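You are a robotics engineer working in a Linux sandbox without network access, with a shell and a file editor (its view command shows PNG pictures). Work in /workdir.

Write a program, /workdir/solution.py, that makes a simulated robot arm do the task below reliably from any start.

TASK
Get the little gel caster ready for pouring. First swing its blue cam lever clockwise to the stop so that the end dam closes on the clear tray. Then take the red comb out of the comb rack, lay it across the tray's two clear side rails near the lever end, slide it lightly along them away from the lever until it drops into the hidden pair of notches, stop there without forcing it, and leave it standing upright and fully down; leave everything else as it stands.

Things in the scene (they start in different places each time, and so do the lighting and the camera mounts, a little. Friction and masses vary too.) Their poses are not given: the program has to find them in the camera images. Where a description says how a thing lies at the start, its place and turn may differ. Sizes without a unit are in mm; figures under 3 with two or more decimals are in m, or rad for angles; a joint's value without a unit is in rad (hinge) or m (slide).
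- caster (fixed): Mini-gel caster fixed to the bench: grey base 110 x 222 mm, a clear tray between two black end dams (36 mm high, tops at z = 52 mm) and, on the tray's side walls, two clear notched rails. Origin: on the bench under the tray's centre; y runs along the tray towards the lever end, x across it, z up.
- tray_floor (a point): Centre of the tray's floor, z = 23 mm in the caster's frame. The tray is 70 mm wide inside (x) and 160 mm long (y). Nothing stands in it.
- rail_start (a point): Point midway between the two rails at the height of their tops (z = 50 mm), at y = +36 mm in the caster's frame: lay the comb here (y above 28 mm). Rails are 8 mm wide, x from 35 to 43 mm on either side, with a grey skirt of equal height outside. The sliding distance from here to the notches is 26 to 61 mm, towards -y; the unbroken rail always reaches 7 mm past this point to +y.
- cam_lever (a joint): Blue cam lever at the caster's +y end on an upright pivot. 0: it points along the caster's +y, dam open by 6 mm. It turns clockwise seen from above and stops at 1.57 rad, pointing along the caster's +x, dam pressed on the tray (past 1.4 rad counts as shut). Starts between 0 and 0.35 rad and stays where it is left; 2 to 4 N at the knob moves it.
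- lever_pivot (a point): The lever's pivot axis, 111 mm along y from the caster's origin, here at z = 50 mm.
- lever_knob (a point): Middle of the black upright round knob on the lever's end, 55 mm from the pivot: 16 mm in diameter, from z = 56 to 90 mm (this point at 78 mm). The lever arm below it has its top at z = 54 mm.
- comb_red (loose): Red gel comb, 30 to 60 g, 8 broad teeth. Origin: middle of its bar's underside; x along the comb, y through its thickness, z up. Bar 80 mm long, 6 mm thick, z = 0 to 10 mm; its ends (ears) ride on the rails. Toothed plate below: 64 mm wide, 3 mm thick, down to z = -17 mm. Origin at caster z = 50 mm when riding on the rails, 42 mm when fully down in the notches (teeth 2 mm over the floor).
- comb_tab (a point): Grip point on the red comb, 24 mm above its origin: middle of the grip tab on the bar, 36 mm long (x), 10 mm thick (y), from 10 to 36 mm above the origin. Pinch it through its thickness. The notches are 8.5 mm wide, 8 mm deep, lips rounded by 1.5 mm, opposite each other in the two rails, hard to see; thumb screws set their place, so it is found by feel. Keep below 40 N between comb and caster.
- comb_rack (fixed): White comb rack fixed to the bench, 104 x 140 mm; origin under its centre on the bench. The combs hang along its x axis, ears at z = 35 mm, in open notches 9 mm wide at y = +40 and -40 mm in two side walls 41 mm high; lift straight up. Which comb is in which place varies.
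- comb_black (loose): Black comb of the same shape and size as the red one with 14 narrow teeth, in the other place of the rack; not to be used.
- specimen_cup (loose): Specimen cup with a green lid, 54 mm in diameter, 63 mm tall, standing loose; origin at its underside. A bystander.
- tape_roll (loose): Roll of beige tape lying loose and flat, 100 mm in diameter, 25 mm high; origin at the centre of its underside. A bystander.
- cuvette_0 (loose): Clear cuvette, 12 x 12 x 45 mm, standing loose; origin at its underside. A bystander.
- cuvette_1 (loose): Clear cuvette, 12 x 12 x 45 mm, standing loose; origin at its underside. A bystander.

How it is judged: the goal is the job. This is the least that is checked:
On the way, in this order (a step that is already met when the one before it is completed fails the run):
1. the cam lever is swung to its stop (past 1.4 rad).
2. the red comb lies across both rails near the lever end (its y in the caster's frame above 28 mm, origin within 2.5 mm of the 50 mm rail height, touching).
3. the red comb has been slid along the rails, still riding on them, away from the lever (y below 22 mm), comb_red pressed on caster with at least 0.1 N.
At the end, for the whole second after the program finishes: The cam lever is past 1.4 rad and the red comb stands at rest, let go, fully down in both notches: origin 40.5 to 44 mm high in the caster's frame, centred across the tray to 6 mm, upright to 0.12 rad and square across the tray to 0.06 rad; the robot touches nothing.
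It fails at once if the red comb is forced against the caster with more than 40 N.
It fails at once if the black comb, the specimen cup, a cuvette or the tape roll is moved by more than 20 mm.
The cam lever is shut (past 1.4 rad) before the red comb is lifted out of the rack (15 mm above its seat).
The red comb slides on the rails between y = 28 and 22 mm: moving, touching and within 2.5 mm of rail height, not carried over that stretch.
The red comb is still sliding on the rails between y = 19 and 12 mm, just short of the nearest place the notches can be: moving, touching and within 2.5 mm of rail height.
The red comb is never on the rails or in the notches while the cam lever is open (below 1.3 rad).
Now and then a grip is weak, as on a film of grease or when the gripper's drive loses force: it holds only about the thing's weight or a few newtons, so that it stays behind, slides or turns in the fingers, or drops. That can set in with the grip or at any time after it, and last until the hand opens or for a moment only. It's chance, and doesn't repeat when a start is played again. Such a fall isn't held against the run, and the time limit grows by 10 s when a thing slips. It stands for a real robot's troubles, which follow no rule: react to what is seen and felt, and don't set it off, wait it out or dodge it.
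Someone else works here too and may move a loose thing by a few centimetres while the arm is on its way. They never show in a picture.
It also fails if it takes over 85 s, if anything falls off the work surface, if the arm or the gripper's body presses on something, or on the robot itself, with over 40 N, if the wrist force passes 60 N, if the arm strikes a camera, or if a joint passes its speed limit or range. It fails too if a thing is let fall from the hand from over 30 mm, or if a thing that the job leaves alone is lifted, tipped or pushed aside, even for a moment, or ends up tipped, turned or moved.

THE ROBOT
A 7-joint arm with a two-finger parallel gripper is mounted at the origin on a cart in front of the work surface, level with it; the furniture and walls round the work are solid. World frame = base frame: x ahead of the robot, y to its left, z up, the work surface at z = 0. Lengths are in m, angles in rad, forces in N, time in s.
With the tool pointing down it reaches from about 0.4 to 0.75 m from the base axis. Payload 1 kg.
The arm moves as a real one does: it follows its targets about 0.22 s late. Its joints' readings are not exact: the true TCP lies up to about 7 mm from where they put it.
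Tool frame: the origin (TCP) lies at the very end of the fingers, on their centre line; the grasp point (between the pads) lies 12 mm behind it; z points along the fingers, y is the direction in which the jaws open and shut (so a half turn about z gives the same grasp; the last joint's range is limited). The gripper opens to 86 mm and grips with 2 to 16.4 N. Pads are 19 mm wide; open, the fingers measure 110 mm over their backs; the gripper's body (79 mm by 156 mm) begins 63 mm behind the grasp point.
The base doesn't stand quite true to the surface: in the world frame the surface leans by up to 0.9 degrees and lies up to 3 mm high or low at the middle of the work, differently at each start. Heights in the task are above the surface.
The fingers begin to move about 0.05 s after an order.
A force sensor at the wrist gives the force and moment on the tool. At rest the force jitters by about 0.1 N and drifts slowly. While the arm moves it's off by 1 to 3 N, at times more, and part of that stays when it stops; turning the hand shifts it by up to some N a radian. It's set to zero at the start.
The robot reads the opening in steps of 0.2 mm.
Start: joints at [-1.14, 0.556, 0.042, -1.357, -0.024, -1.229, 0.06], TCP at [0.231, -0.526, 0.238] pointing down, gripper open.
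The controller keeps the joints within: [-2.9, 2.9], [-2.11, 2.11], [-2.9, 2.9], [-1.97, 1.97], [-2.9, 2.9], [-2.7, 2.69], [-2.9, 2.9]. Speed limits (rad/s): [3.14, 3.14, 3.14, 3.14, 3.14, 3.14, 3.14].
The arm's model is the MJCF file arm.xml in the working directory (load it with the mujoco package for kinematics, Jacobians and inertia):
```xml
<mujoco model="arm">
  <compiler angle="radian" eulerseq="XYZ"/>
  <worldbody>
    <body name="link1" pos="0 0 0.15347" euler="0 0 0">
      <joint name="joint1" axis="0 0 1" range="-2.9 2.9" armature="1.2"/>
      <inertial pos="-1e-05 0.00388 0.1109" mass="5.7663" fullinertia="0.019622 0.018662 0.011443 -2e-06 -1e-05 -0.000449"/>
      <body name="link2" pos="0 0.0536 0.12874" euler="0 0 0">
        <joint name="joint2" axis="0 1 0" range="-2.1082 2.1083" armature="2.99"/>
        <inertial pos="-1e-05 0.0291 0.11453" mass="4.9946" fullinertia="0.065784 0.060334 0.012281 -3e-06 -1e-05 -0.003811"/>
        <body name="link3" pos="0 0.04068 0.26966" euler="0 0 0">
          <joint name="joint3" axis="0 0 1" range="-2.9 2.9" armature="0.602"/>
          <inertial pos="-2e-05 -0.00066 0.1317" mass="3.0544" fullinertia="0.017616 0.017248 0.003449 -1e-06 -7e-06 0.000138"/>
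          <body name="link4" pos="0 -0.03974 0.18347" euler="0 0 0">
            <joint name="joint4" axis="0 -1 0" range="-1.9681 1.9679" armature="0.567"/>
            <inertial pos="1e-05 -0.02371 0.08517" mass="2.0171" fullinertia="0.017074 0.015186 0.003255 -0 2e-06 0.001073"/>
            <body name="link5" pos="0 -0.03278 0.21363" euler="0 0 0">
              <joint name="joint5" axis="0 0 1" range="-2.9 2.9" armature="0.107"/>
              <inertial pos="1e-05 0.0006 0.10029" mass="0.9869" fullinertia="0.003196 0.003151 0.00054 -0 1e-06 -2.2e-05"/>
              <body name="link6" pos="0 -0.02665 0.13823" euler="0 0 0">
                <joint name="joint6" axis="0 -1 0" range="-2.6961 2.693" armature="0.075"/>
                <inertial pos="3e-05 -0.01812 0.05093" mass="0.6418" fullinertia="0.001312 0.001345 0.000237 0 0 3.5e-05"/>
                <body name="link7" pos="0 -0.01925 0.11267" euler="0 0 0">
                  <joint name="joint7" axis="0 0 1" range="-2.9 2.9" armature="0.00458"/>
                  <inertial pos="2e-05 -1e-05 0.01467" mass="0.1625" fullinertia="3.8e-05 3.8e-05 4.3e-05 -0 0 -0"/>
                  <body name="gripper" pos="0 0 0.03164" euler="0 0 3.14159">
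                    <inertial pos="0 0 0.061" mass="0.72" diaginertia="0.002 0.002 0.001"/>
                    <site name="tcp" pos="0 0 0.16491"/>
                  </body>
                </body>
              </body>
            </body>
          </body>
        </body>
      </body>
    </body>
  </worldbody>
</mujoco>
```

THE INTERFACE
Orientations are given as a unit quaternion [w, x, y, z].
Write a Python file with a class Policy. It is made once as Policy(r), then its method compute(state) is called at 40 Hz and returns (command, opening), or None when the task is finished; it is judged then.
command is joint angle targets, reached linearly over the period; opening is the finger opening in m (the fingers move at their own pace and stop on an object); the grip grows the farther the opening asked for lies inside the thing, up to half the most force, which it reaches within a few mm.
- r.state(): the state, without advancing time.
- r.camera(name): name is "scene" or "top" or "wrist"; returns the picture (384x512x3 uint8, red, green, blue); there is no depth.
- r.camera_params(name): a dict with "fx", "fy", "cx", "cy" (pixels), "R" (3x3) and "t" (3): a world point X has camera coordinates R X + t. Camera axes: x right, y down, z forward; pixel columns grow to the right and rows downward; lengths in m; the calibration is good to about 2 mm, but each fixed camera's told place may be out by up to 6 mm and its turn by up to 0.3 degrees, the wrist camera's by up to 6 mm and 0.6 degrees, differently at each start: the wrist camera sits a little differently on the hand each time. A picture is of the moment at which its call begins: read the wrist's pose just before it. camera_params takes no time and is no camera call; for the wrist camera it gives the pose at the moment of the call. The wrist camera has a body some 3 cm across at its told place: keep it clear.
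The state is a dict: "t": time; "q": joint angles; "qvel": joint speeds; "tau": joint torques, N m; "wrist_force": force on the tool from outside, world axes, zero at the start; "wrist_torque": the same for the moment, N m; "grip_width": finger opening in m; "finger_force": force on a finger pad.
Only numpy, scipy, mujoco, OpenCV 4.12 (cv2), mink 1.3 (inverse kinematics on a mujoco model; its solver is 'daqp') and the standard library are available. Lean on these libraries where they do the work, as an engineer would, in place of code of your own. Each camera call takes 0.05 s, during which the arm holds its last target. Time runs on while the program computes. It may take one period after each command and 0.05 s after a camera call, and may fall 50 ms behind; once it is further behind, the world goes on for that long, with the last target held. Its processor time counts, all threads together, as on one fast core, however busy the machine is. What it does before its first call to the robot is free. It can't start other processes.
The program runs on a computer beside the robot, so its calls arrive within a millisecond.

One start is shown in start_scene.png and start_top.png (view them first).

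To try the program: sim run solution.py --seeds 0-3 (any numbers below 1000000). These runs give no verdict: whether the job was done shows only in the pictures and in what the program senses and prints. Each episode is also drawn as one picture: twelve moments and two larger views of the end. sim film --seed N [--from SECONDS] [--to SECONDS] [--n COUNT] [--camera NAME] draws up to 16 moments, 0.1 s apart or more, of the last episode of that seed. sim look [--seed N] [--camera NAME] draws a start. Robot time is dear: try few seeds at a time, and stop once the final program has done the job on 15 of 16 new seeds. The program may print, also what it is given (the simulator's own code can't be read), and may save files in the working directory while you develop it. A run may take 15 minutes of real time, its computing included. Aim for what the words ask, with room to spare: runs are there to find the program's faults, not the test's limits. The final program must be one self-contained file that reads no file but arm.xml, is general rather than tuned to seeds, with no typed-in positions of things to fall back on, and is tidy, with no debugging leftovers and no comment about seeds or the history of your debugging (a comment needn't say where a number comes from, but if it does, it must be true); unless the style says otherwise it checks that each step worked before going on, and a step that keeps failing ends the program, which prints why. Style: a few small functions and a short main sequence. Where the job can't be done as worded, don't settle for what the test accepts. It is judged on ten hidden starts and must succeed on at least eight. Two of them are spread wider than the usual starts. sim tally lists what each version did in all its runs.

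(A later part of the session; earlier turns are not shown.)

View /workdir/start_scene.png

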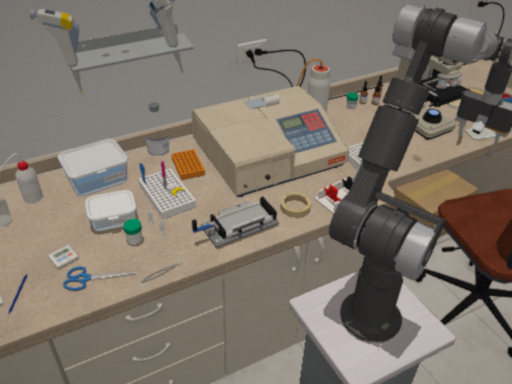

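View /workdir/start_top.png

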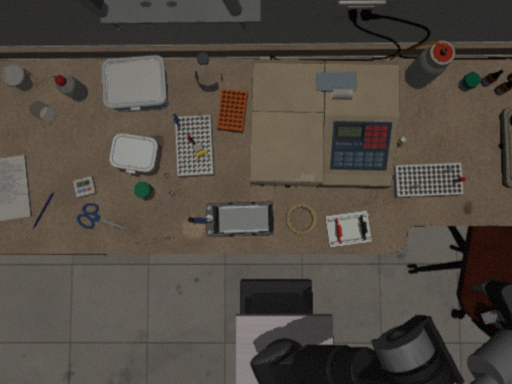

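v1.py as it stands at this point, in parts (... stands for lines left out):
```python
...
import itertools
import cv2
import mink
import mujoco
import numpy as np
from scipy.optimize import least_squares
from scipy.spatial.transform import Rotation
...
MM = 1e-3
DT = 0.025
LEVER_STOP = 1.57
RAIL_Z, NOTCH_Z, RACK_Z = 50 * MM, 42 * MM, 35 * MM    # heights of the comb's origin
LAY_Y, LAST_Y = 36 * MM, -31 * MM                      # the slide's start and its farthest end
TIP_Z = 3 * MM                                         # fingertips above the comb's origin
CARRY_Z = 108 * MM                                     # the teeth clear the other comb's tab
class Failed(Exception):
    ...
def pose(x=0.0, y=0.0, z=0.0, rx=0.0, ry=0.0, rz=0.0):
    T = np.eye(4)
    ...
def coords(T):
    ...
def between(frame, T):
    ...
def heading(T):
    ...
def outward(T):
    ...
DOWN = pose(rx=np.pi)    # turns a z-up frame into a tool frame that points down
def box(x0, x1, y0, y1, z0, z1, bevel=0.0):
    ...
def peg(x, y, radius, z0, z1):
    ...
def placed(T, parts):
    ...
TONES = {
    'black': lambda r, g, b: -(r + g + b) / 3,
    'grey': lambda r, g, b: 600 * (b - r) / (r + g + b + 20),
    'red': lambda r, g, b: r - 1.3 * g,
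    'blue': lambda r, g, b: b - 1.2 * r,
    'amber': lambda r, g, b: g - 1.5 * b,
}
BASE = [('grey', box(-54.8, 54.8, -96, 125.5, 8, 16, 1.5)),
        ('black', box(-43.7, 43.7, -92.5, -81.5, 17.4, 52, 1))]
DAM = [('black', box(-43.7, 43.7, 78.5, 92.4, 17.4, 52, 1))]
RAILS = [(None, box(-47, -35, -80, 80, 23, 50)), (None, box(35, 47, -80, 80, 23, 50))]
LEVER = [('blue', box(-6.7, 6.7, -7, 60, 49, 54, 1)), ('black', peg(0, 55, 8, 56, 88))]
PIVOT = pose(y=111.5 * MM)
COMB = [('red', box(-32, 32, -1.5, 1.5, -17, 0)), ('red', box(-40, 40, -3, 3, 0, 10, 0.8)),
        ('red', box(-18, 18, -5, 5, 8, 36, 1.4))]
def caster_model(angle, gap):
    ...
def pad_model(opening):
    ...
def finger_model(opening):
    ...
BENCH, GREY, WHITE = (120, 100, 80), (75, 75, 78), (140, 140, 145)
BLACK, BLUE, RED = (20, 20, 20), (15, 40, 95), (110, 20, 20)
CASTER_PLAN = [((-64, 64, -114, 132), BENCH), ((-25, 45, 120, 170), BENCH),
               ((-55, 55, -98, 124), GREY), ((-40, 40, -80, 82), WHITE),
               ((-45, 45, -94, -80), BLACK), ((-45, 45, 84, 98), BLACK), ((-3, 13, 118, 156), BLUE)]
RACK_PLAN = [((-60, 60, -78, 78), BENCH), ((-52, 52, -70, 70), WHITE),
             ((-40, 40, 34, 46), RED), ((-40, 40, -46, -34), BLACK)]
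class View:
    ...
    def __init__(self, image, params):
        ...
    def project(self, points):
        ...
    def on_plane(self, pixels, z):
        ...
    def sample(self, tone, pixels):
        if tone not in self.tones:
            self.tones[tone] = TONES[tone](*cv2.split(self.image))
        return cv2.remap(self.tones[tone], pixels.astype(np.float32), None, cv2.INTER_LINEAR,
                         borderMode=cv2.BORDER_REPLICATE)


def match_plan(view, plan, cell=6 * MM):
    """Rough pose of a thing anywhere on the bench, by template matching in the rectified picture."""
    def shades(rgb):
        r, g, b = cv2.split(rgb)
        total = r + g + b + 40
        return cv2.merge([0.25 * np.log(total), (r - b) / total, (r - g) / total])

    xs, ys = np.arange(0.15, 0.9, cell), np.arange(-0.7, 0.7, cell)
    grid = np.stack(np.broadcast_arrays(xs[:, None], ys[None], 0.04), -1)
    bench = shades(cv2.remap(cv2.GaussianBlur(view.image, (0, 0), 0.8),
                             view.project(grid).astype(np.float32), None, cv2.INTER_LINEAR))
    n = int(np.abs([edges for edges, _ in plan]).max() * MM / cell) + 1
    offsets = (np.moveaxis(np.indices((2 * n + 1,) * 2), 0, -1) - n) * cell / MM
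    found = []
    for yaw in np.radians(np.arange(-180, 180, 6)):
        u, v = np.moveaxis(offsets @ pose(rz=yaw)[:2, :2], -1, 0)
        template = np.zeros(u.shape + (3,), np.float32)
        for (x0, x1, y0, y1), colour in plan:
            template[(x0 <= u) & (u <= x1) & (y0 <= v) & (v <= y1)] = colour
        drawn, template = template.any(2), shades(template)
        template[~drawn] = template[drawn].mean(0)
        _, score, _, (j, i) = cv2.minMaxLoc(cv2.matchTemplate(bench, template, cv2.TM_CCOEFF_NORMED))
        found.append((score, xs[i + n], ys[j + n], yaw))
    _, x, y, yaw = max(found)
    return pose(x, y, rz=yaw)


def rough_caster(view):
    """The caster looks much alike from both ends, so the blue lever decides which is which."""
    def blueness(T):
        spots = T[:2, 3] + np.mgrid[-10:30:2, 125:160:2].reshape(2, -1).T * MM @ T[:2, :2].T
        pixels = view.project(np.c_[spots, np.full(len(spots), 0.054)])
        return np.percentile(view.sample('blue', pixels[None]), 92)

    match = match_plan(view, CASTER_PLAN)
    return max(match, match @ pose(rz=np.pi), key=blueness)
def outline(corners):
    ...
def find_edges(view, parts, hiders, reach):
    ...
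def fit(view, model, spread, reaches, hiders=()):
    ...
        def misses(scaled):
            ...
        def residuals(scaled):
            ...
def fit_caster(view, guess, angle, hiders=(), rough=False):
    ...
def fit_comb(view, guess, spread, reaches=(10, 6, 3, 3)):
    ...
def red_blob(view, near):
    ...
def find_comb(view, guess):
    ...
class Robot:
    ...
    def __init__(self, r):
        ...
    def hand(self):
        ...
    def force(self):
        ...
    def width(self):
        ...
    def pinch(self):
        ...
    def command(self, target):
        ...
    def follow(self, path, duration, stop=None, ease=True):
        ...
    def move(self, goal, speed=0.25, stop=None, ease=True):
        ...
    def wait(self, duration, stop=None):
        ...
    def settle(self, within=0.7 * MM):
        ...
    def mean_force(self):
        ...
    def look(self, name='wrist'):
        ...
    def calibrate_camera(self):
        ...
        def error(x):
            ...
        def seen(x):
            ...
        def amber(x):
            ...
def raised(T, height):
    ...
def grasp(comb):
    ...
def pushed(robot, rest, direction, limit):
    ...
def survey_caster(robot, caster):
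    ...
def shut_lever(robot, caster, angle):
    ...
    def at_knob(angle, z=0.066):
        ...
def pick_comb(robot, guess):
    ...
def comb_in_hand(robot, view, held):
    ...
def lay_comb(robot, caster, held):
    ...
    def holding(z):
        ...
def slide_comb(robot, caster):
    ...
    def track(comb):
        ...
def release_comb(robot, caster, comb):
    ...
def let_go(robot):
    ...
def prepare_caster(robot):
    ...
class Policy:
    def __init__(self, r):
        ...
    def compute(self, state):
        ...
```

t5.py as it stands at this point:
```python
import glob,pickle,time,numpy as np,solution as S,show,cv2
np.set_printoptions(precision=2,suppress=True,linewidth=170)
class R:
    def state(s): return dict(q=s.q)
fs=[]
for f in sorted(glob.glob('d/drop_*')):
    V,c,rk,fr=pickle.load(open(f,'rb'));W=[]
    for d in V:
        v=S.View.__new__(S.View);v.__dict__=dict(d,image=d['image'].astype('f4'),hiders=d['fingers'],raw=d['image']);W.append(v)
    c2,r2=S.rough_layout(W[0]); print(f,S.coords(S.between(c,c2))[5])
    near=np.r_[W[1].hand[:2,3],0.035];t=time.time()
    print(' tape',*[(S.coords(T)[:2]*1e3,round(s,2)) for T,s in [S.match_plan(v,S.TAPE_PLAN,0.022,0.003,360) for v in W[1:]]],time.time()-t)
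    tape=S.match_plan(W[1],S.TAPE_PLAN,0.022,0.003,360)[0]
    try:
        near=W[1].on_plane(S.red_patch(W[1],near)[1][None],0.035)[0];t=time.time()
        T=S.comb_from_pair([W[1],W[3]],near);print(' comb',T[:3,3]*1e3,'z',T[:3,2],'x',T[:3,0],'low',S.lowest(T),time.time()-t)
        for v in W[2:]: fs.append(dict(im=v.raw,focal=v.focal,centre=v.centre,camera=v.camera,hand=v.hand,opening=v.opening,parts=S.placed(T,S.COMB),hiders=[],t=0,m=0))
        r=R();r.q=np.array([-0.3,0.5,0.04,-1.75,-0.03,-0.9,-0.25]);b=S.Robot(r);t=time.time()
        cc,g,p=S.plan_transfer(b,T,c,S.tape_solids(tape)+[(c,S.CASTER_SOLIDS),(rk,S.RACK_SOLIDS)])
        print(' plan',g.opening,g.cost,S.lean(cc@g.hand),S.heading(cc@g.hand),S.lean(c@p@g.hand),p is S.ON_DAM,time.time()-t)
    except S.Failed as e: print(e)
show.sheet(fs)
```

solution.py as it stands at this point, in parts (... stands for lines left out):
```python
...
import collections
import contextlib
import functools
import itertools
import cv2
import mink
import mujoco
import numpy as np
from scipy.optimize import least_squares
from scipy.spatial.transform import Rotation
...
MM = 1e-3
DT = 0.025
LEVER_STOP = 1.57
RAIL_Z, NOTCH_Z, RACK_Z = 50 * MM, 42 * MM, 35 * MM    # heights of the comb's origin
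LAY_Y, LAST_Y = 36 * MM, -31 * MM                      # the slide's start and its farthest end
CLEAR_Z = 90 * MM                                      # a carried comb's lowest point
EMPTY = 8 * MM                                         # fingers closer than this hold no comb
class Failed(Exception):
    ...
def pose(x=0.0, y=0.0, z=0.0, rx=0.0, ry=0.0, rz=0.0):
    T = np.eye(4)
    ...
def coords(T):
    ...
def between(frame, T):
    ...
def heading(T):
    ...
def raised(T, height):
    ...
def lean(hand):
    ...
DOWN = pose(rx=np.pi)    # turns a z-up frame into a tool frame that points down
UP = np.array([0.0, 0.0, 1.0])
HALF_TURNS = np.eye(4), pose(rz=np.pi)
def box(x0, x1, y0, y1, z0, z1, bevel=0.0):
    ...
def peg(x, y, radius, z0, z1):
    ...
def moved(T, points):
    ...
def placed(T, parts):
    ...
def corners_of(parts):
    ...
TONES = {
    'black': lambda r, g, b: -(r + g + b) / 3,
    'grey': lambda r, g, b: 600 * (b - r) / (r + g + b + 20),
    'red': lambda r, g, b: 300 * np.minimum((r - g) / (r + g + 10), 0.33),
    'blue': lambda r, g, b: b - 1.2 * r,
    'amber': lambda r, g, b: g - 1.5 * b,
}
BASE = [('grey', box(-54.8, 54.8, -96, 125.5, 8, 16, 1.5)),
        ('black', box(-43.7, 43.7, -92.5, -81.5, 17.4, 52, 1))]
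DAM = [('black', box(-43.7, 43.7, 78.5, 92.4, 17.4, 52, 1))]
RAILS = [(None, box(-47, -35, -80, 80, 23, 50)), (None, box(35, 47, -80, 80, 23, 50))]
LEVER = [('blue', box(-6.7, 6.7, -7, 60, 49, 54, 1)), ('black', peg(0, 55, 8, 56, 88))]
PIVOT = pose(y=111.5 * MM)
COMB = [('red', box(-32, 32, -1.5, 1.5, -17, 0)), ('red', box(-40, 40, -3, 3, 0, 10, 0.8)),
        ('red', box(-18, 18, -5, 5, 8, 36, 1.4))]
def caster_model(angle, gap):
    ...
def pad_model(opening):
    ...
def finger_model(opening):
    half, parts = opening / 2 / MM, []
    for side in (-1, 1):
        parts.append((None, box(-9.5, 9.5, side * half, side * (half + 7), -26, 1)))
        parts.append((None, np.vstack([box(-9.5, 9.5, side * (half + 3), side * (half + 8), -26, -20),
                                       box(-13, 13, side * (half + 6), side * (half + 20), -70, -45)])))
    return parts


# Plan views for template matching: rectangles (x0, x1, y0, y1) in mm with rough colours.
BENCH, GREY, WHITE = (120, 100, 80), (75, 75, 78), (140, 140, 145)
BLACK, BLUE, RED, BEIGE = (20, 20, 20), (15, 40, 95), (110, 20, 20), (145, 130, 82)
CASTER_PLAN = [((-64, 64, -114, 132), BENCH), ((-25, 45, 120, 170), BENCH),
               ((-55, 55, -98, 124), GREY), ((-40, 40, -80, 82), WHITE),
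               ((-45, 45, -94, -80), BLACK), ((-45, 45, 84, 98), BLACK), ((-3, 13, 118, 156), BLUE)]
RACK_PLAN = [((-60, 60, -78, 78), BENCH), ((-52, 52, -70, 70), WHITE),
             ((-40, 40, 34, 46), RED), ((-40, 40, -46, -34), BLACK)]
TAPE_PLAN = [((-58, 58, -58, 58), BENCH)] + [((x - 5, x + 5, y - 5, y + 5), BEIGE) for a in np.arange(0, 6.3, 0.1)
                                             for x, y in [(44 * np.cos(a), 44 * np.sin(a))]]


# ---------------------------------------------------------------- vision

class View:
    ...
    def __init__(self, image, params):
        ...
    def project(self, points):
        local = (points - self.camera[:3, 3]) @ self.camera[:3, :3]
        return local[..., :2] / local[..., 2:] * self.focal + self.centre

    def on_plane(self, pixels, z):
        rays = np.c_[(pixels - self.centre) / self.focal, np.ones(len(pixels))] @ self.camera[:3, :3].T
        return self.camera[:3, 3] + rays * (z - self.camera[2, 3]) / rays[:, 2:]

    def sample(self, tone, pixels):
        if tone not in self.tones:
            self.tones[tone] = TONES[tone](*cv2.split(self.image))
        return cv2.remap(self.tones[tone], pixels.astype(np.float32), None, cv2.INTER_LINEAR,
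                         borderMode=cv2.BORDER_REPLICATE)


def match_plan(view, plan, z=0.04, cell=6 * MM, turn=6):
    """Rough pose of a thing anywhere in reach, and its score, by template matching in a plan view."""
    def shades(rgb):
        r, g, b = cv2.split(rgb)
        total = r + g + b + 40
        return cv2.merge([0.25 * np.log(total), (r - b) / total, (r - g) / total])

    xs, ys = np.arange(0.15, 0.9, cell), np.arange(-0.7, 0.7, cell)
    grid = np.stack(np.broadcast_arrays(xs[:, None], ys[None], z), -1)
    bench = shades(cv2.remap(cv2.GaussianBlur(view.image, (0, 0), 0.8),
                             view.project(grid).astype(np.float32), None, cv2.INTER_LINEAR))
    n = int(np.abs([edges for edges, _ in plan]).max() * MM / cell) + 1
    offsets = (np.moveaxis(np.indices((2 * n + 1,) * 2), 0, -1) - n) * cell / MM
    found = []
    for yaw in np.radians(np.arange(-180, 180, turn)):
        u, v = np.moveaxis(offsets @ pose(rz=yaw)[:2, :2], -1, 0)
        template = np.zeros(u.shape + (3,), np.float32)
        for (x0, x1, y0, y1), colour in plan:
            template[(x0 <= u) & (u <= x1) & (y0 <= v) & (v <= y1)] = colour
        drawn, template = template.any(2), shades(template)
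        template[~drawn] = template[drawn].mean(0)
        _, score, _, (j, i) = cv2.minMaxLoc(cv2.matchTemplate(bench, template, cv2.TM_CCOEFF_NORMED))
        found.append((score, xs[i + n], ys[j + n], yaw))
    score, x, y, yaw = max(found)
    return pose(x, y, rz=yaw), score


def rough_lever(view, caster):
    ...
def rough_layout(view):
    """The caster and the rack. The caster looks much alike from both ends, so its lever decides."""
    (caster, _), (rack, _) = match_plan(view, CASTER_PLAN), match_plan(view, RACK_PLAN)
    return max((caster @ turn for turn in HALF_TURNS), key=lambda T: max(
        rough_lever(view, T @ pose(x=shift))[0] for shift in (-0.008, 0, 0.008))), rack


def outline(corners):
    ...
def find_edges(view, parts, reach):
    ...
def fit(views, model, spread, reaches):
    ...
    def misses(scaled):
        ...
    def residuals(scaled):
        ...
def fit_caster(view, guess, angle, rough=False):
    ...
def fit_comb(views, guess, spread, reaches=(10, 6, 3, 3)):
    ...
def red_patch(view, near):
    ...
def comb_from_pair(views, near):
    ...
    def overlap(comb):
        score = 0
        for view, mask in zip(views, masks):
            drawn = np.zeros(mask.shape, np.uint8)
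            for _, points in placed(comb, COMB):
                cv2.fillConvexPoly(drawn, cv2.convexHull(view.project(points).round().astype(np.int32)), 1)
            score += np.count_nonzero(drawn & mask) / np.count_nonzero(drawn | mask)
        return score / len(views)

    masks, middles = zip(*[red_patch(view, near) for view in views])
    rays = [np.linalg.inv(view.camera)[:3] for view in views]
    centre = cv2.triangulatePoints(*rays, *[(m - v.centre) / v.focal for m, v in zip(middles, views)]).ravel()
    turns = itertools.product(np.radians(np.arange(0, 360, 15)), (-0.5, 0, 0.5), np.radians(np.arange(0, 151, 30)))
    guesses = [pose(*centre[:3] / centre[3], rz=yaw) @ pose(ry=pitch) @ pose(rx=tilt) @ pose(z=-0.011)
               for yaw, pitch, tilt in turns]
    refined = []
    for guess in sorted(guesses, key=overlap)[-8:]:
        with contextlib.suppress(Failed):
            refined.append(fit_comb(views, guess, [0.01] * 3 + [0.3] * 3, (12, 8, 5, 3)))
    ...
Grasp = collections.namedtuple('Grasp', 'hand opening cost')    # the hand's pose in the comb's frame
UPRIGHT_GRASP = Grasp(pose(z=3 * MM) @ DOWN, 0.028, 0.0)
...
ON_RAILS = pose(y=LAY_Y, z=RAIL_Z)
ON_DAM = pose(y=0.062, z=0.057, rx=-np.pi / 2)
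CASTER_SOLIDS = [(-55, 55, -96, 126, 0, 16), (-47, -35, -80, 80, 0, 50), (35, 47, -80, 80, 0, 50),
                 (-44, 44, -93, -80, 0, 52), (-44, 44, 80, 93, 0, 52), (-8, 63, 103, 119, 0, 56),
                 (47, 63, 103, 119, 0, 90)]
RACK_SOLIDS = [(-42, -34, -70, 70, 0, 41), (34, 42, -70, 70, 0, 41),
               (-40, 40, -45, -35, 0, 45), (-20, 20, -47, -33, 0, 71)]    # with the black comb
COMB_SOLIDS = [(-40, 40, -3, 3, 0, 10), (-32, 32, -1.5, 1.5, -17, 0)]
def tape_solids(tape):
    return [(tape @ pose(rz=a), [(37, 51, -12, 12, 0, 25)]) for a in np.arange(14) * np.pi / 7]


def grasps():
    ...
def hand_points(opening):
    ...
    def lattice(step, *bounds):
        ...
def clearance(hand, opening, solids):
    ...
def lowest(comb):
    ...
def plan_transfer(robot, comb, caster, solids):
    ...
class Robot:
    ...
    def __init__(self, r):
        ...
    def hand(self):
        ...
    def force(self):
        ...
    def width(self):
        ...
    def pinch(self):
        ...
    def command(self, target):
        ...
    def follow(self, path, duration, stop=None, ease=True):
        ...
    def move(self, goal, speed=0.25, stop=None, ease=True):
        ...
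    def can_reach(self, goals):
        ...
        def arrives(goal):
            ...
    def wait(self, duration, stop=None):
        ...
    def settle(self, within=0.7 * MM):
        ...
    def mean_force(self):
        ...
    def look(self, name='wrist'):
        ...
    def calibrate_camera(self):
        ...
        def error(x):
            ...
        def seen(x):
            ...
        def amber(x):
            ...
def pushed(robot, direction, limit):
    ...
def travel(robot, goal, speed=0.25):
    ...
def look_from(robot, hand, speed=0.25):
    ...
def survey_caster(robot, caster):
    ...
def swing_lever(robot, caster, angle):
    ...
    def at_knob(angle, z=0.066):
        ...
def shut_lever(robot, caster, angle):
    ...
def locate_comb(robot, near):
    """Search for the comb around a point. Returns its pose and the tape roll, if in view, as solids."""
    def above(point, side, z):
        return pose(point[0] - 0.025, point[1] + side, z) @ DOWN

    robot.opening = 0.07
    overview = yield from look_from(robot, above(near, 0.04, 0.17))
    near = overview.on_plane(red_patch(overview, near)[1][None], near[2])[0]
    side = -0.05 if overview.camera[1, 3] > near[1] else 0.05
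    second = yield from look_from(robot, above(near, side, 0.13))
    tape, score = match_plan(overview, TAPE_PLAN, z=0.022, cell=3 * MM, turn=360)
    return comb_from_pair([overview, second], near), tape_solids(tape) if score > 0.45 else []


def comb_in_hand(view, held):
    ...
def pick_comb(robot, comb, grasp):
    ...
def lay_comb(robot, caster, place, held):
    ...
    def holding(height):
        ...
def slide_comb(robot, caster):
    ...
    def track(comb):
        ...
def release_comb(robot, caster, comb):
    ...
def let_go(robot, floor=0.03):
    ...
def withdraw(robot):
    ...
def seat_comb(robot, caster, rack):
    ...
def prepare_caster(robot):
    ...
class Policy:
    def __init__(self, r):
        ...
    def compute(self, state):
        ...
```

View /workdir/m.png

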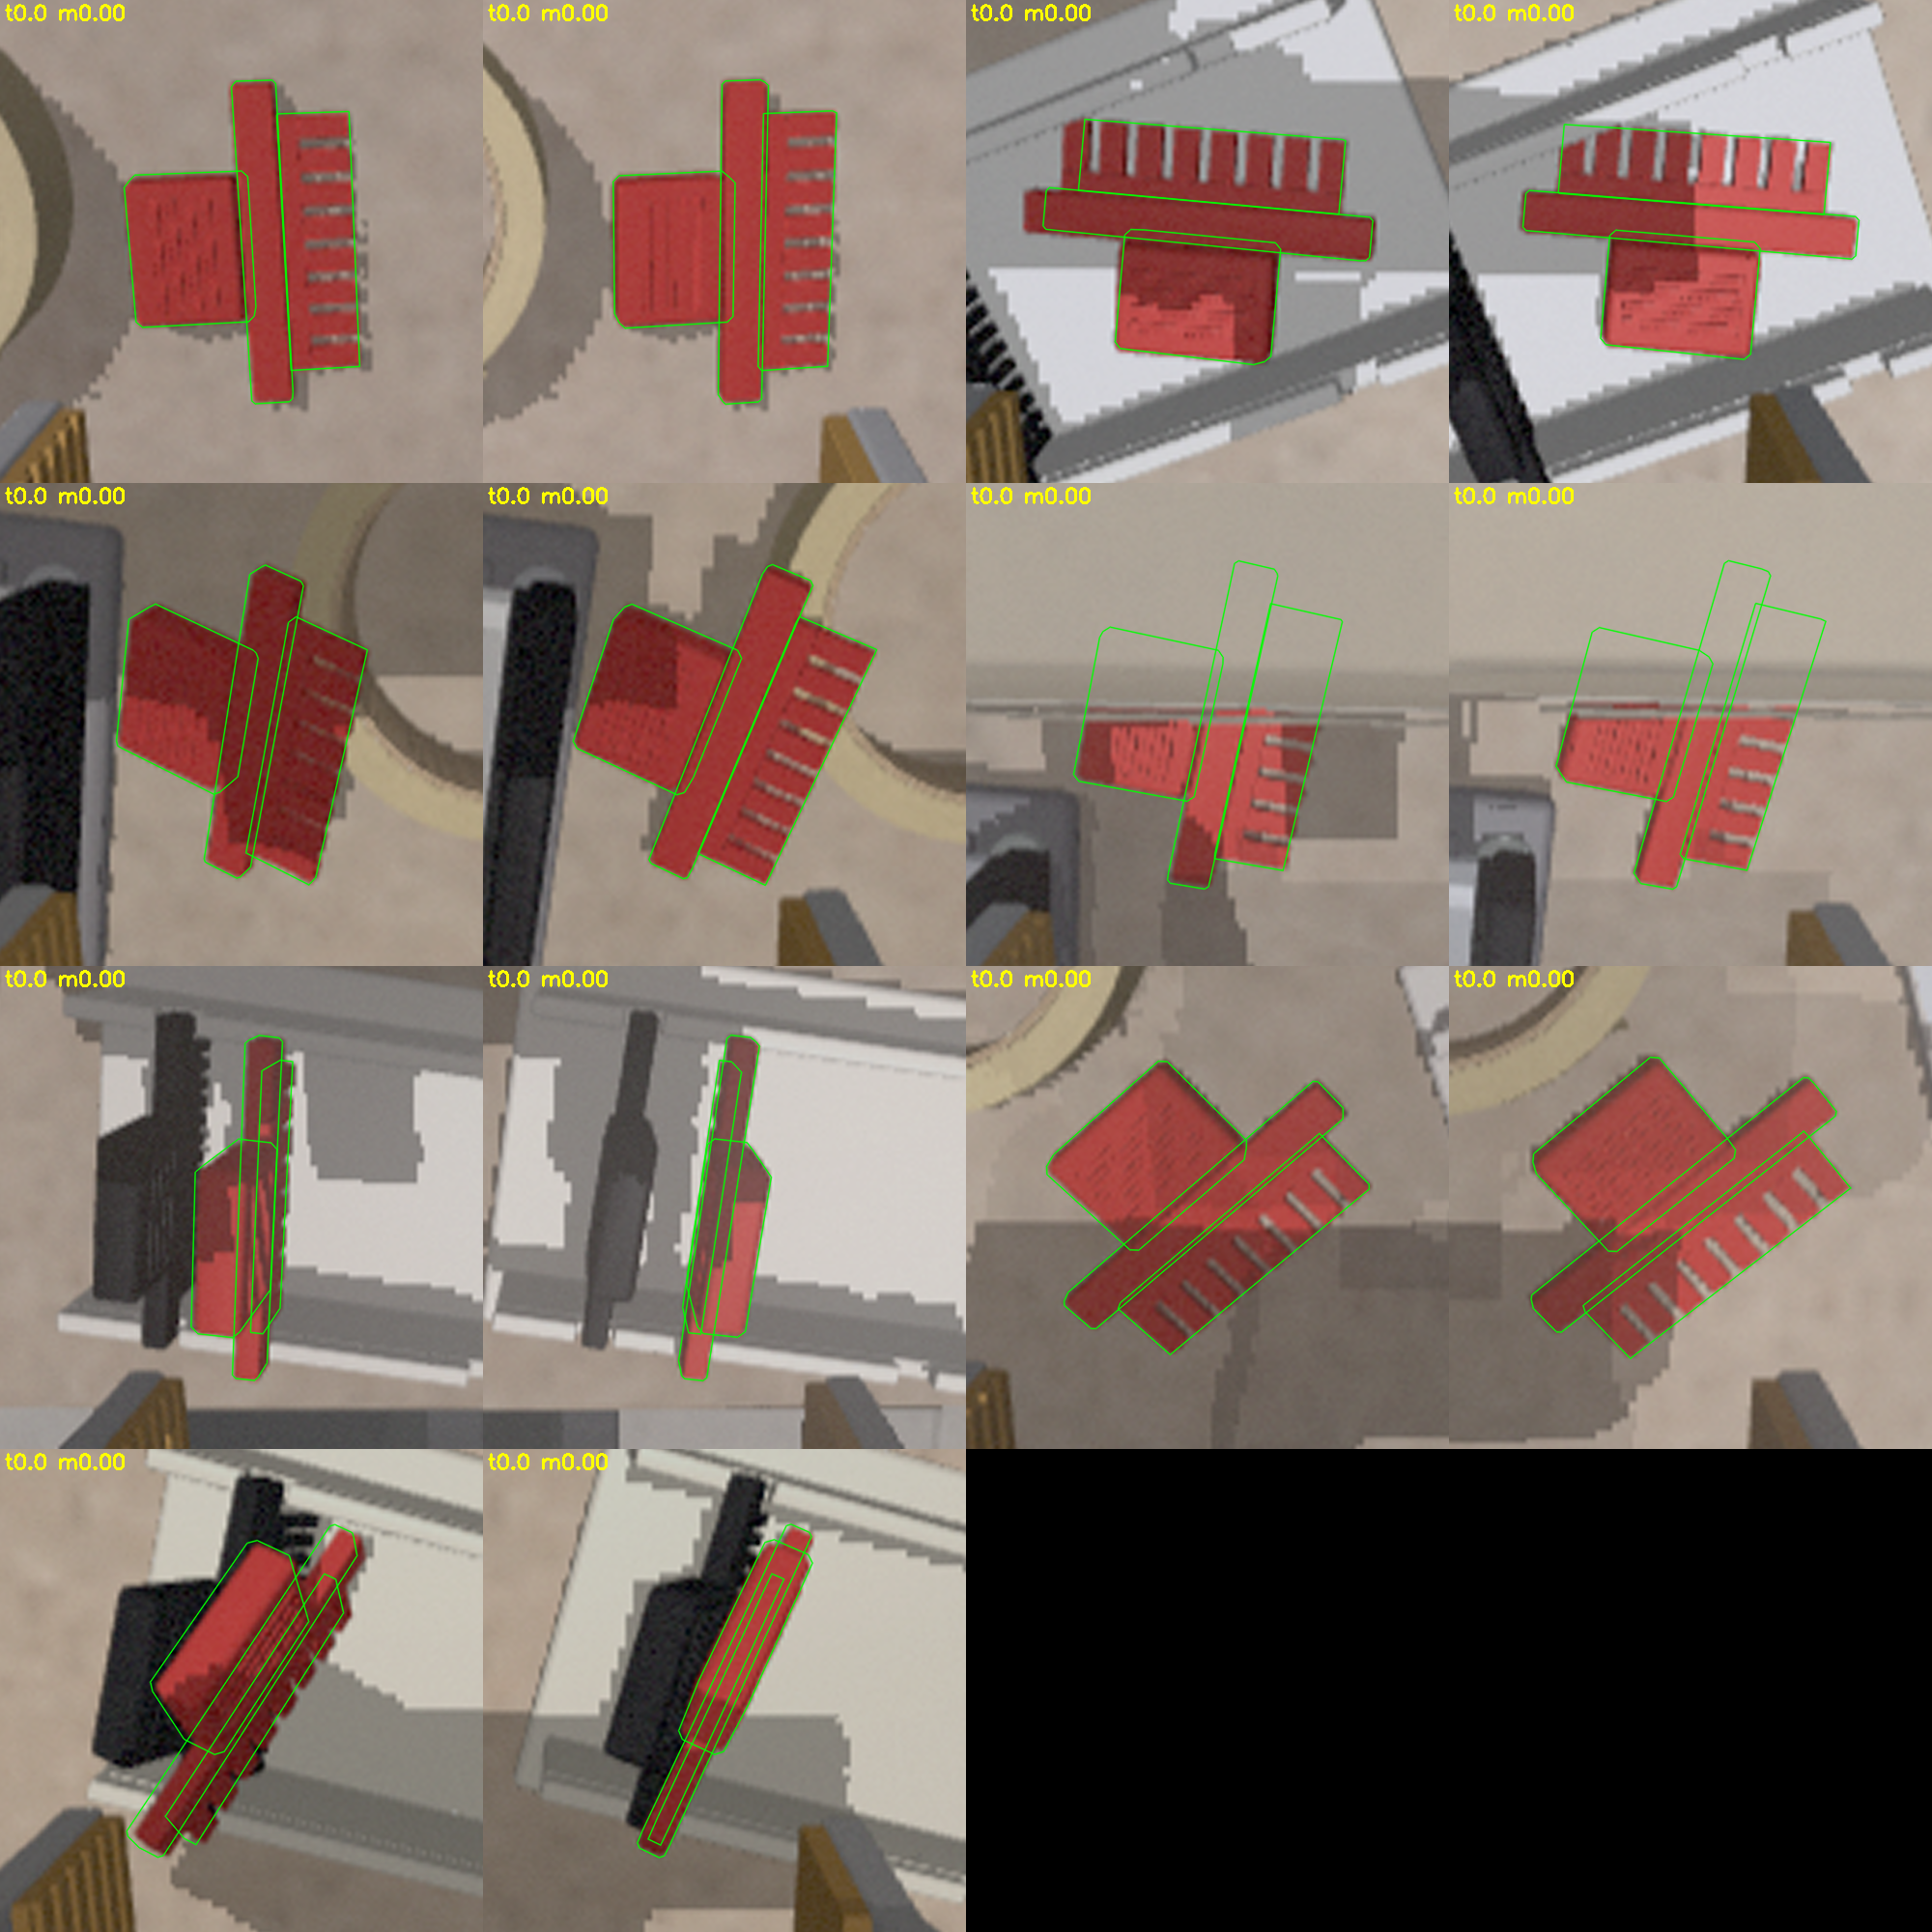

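```bash
cd /workdir; cat > ed.py <<'E'
s=open('solution.py').read()
def rep(a,b):
    global s
    assert s.count(a)>=1,a
    s=s.replace(a,b)
def span(a,b,new):
    global s
    i=s.index(a); j=s.index(b,i); s=s[:i]+new+s[j:]
def save(): open('solution.py','w').write(s)
E
python - <<'E'
exec(open('ed.py').read())
span("TAPE_PLAN =","\n\n# ------","")
rep(", (145, 130, 82)","");rep("RED, BEIGE =","RED =")
rep("    def sample(self",'''    def from_above(self, z, cell):
        """The picture rectified onto a level plane over all that is in reach, and its cells' places."""
        grid = np.moveaxis(np.mgrid[0.15:0.9:cell, -0.7:0.7:cell, z:z:1j], 0, -1)[:, :, 0]
        return cv2.remap(cv2.GaussianBlur(self.image, (0, 0), 0.8), self.project(grid).astype(np.float32),
                         None, cv2.INTER_LINEAR), grid

    def sample(self''')
span("def match_plan","    def shades",'''def match_plan(view, plan, cell=6 * MM):
    """Rough pose of a fixture, by template matching at every turn."""
''')
span("    xs, ys = np.arange(0.15","    n = int(np.abs","""    bench, grid = view.from_above(0.04, cell)
    bench = shades(bench)
""")
rep("-180, 180, turn","-180, 180, 6")
rep("found.append((score, xs[i + n], ys[j + n], yaw))","found.append((score, *grid[i + n, j + n, :2], yaw))")
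rep("""    score, x, y, yaw = max(found)
    return pose(x, y, rz=yaw), score
""",'''    _, x, y, yaw = max(found)
    return pose(x, y, rz=yaw)


def find_tape(view, cell=3 * MM):
    """The tape roll's pose, as the ring that holds most yellow; None if it is not in view."""
    bench, grid = view.from_above(0.022, cell)
    r, g, b = cv2.split(bench)
    yellow = np.clip((2 * g - r - b) / (r + g + b + 20) / 0.06, 0, 1)
    ring = abs(np.hypot(*np.mgrid[-20:21, -20:21]) * cell - 0.044) < 0.006
    _, score, _, (j, i) = cv2.minMaxLoc(cv2.filter2D(yellow, -1, ring / ring.sum()))
    return pose(*grid[i, j, :2]) if score > 0.5 else None
''')
rep("(caster, _), (rack, _) = match_plan","caster, rack = match_plan")
rep("""    tape, score = match_plan(overview, TAPE_PLAN, z=0.022, cell=3 * MM, turn=360)
    return comb_from_pair([overview, second], near), tape_solids(tape) if score > 0.45 else []""","""    return comb_from_pair([overview, second], near), tape_solids(find_tape(overview))""")
rep("    return [(tape @ pose(rz=a)","    if tape is None:\n        return []\n    return [(tape @ pose(rz=a)")
rep("side = -0.05 if overview.camera[1, 3] > near[1] else 0.05","side = -0.065 if overview.camera[1, 3] > near[1] else 0.065")
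rep("(12, 8, 5, 3)))","(12, 12, 8, 5, 3)))")
save()
t=open('t5.py').read()
i=t.index("    print(' tape'");j=t.index("    try:")
t=t[:i]+"    print(' tape',*[None if T is None else S.coords(T)[:2]*1e3 for T in map(S.find_tape,W)]);tape=S.find_tape(W[1])\n"+t[j:]
t=t.replace("[W[1],W[3]]","[W[1],W[2] if W[1].camera[1,3]>near[1] else W[3]]")
t=t.replace("    except S.Failed as e: print(e)","""    except S.Failed as e:
        print(e);o=[]
        floor=(S.pose(z=S.lowest(T)), [(-2000, 2000, -2000, 2000, -100, -1)])
        for g in S.grasps():
            if S.lean(T@g.hand)<.8:
                o.append([S.clearance(T@g.hand,g.opening,x)*1e3 for x in (S.tape_solids(tape),[(c,S.CASTER_SOLIDS)],[(rk,S.RACK_SOLIDS)],[floor],[(T,S.COMB_SOLIDS)])]+[g.cost,S.lean(T@g.hand),S.heading(T@g.hand)]+[x for p in (S.ON_RAILS,S.ON_DAM) for tu in S.HALF_TURNS for x in [S.clearance(p@tu@g.hand,g.opening,[(np.eye(4),S.CASTER_SOLIDS)])*1e3]])
        print(np.array(sorted(o,key=lambda x:-min(x[:5]))[:5]))""")
open('t5.py','w').write(t)
E
python t5.py
```

```text
d/drop_527829.pkl 1.3574524847706572e-17
 tape [432.  38.] None None None
 comb [429.81 -60.35   1.64] z [-0.02  0.99  0.13] x [-1.   -0.02  0.01] low -0.0022104074802412918 0.4620964527130127
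 plan 0.048 1.2 0.21921986795710663 1.594670113207673 1.2217304763960306 False 0.21519017219543457
d/drop_527830.pkl -2.0778669724887632e-17
 tape [477. -82.] [480. -85.] None [480. -85.]
 comb [ 459.81 -265.33   13.08] z [-0.97  0.08  0.21] x [-0.07 -0.99  0.09] low 0.005000915423378461 0.5484914779663086
the comb lies where it cannot be gripped
[[ 40.27 210.14  -0.81   6.78   4.85   1.2    0.57  -0.13  -7.34  -7.34  -6.79   1.75]
 [ 40.27 210.14  -0.81   6.78   4.85   1.2    0.57   3.02  -7.34  -7.34  -6.79   1.75]
 [ 40.8  210.58  -1.55   8.25   5.52   1.2    0.4   -0.1   -7.    -5.08  -7.85   3.35]
 [ 40.8  210.58  -1.55   8.25   5.52   1.2    0.4    3.04  -7.    -5.08  -7.85   3.35]
 [ 40.19 210.52  -1.75   3.27   2.77   1.08   0.75  -0.15  -7.4   -6.74  -7.91  -1.27]]
d/drop_527832.pkl -2.0778669724887632e-17
 tape [474.  20.] [477.  11.] [477.  11.] [477.  11.]
 comb [450.43  66.86  22.76] z [ 0.35  0.89 -0.28] x [-0.92  0.27 -0.3 ] low 0.0035016692881736783 0.5404415130615234
the comb lies where it cannot be gripped
[[ 7.24 -0.94 58.97  0.39  0.85  1.2   0.5  -1.73 -7.   -6.95 -7.44 -0.72]
 [ 7.24 -0.94 58.97  0.39  0.85  1.2   0.5   1.41 -7.   -6.95 -7.29 -0.72]
 [ 5.03 -0.26 47.96 -1.01 -0.07  1.2   0.64 -1.66 -7.53 -7.53 -7.49 -1.89]
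 [ 5.03 -0.26 49.59 -1.01 -0.07  1.2   0.64  1.48 -7.53 -7.53 -5.73 -1.89]
 [ 7.33 -1.36 68.05  1.89  3.51  1.2   0.38 -1.78 -7.76 -7.76 -7.61  0.25]]
d/drop_527915.pkl -2.0778669724887632e-17
 tape [ 486. -109.] [ 489. -109.] None None
 comb [532.22  52.91   6.97] z [0.24 0.96 0.16] x [-0.97  0.25 -0.01] low 0.0024656368964208588 0.5729794502258301
the comb lies where it cannot be gripped
[[ 28.24   1.02 117.22   3.49   3.51   1.2    0.69  -1.82  -7.76  -7.76  -7.61   0.25]
 [ 43.5    1.02 117.22   3.49   3.51   1.2    0.69   1.33  -7.76  -7.76  -7.61   0.25]
 [ 48.54  -0.34 133.05   4.86   4.85   1.2    0.51  -1.82  -7.34  -7.34  -6.79   1.75]
 [ 48.54  -0.34 135.53   4.86   4.85   1.2    0.51   1.32  -7.34  -7.34  -6.79   1.75]
 [100.78  -0.68 244.73   4.69   8.72   1.2    0.53  -1.83   3.57  18.72  -7.97   2.28]]
d/drop_529604.pkl 2.0778669724887632e-17
 tape [480. -49.] [ 153. -391.] None None
 comb [ 427.98 -178.92   42.49] z [-0.01 -0.    1.  ] x [ 0.99 -0.12  0.01] low 0.025027150995968004 0.5167388916015625
 plan 0.048 0.9199999999999999 0.01474658894988583 -1.6899026538949948 0.0 False 0.3887155055999756
d/drop_529816.pkl 0.0
 tape [489. -31.] [495. -22.] [495. -19.] [495. -22.]
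 comb [417.37 -80.78   7.57] z [0.75 0.64 0.14] x [-0.65  0.76  0.  ] low 0.0036839147744108284 0.5478816032409668
 plan 0.048 1.2 0.20815302066368768 0.7085132874658459 1.2217304763960306 False 0.3239576816558838
d/drop_529840.pkl 0.0
 tape [ 894. -292.] [ 495. -115.] None [ 495. -115.]
 comb [ 457.6  -286.17   37.53] z [ 0.63 -0.03  0.78] x [-0.69  0.44  0.57] low 0.005641189082305896 0.5049829483032227
the comb lies where it cannot be gripped
[[ 79.66 273.83  -0.05  34.84  14.35   1.2    0.62   1.08  24.35  24.35  -7.04  -4.97]
 [ 79.66 274.54  -0.05  34.84  14.35   1.2    0.62  -2.06  24.35  24.35  -7.04  -4.97]
 [ 85.43 287.54  -0.55  35.81  12.75   1.2    0.61   0.98  22.75  22.75  -7.65  -1.75]
 [ 85.43 287.54  -0.55  35.81  12.75   1.2    0.61  -2.16  22.75  22.75  -7.65  -1.75]
 [ 75.73 252.55  -0.89  33.51  16.     1.2    0.68   1.19  26.    26.    -5.    -5.  ]]
```

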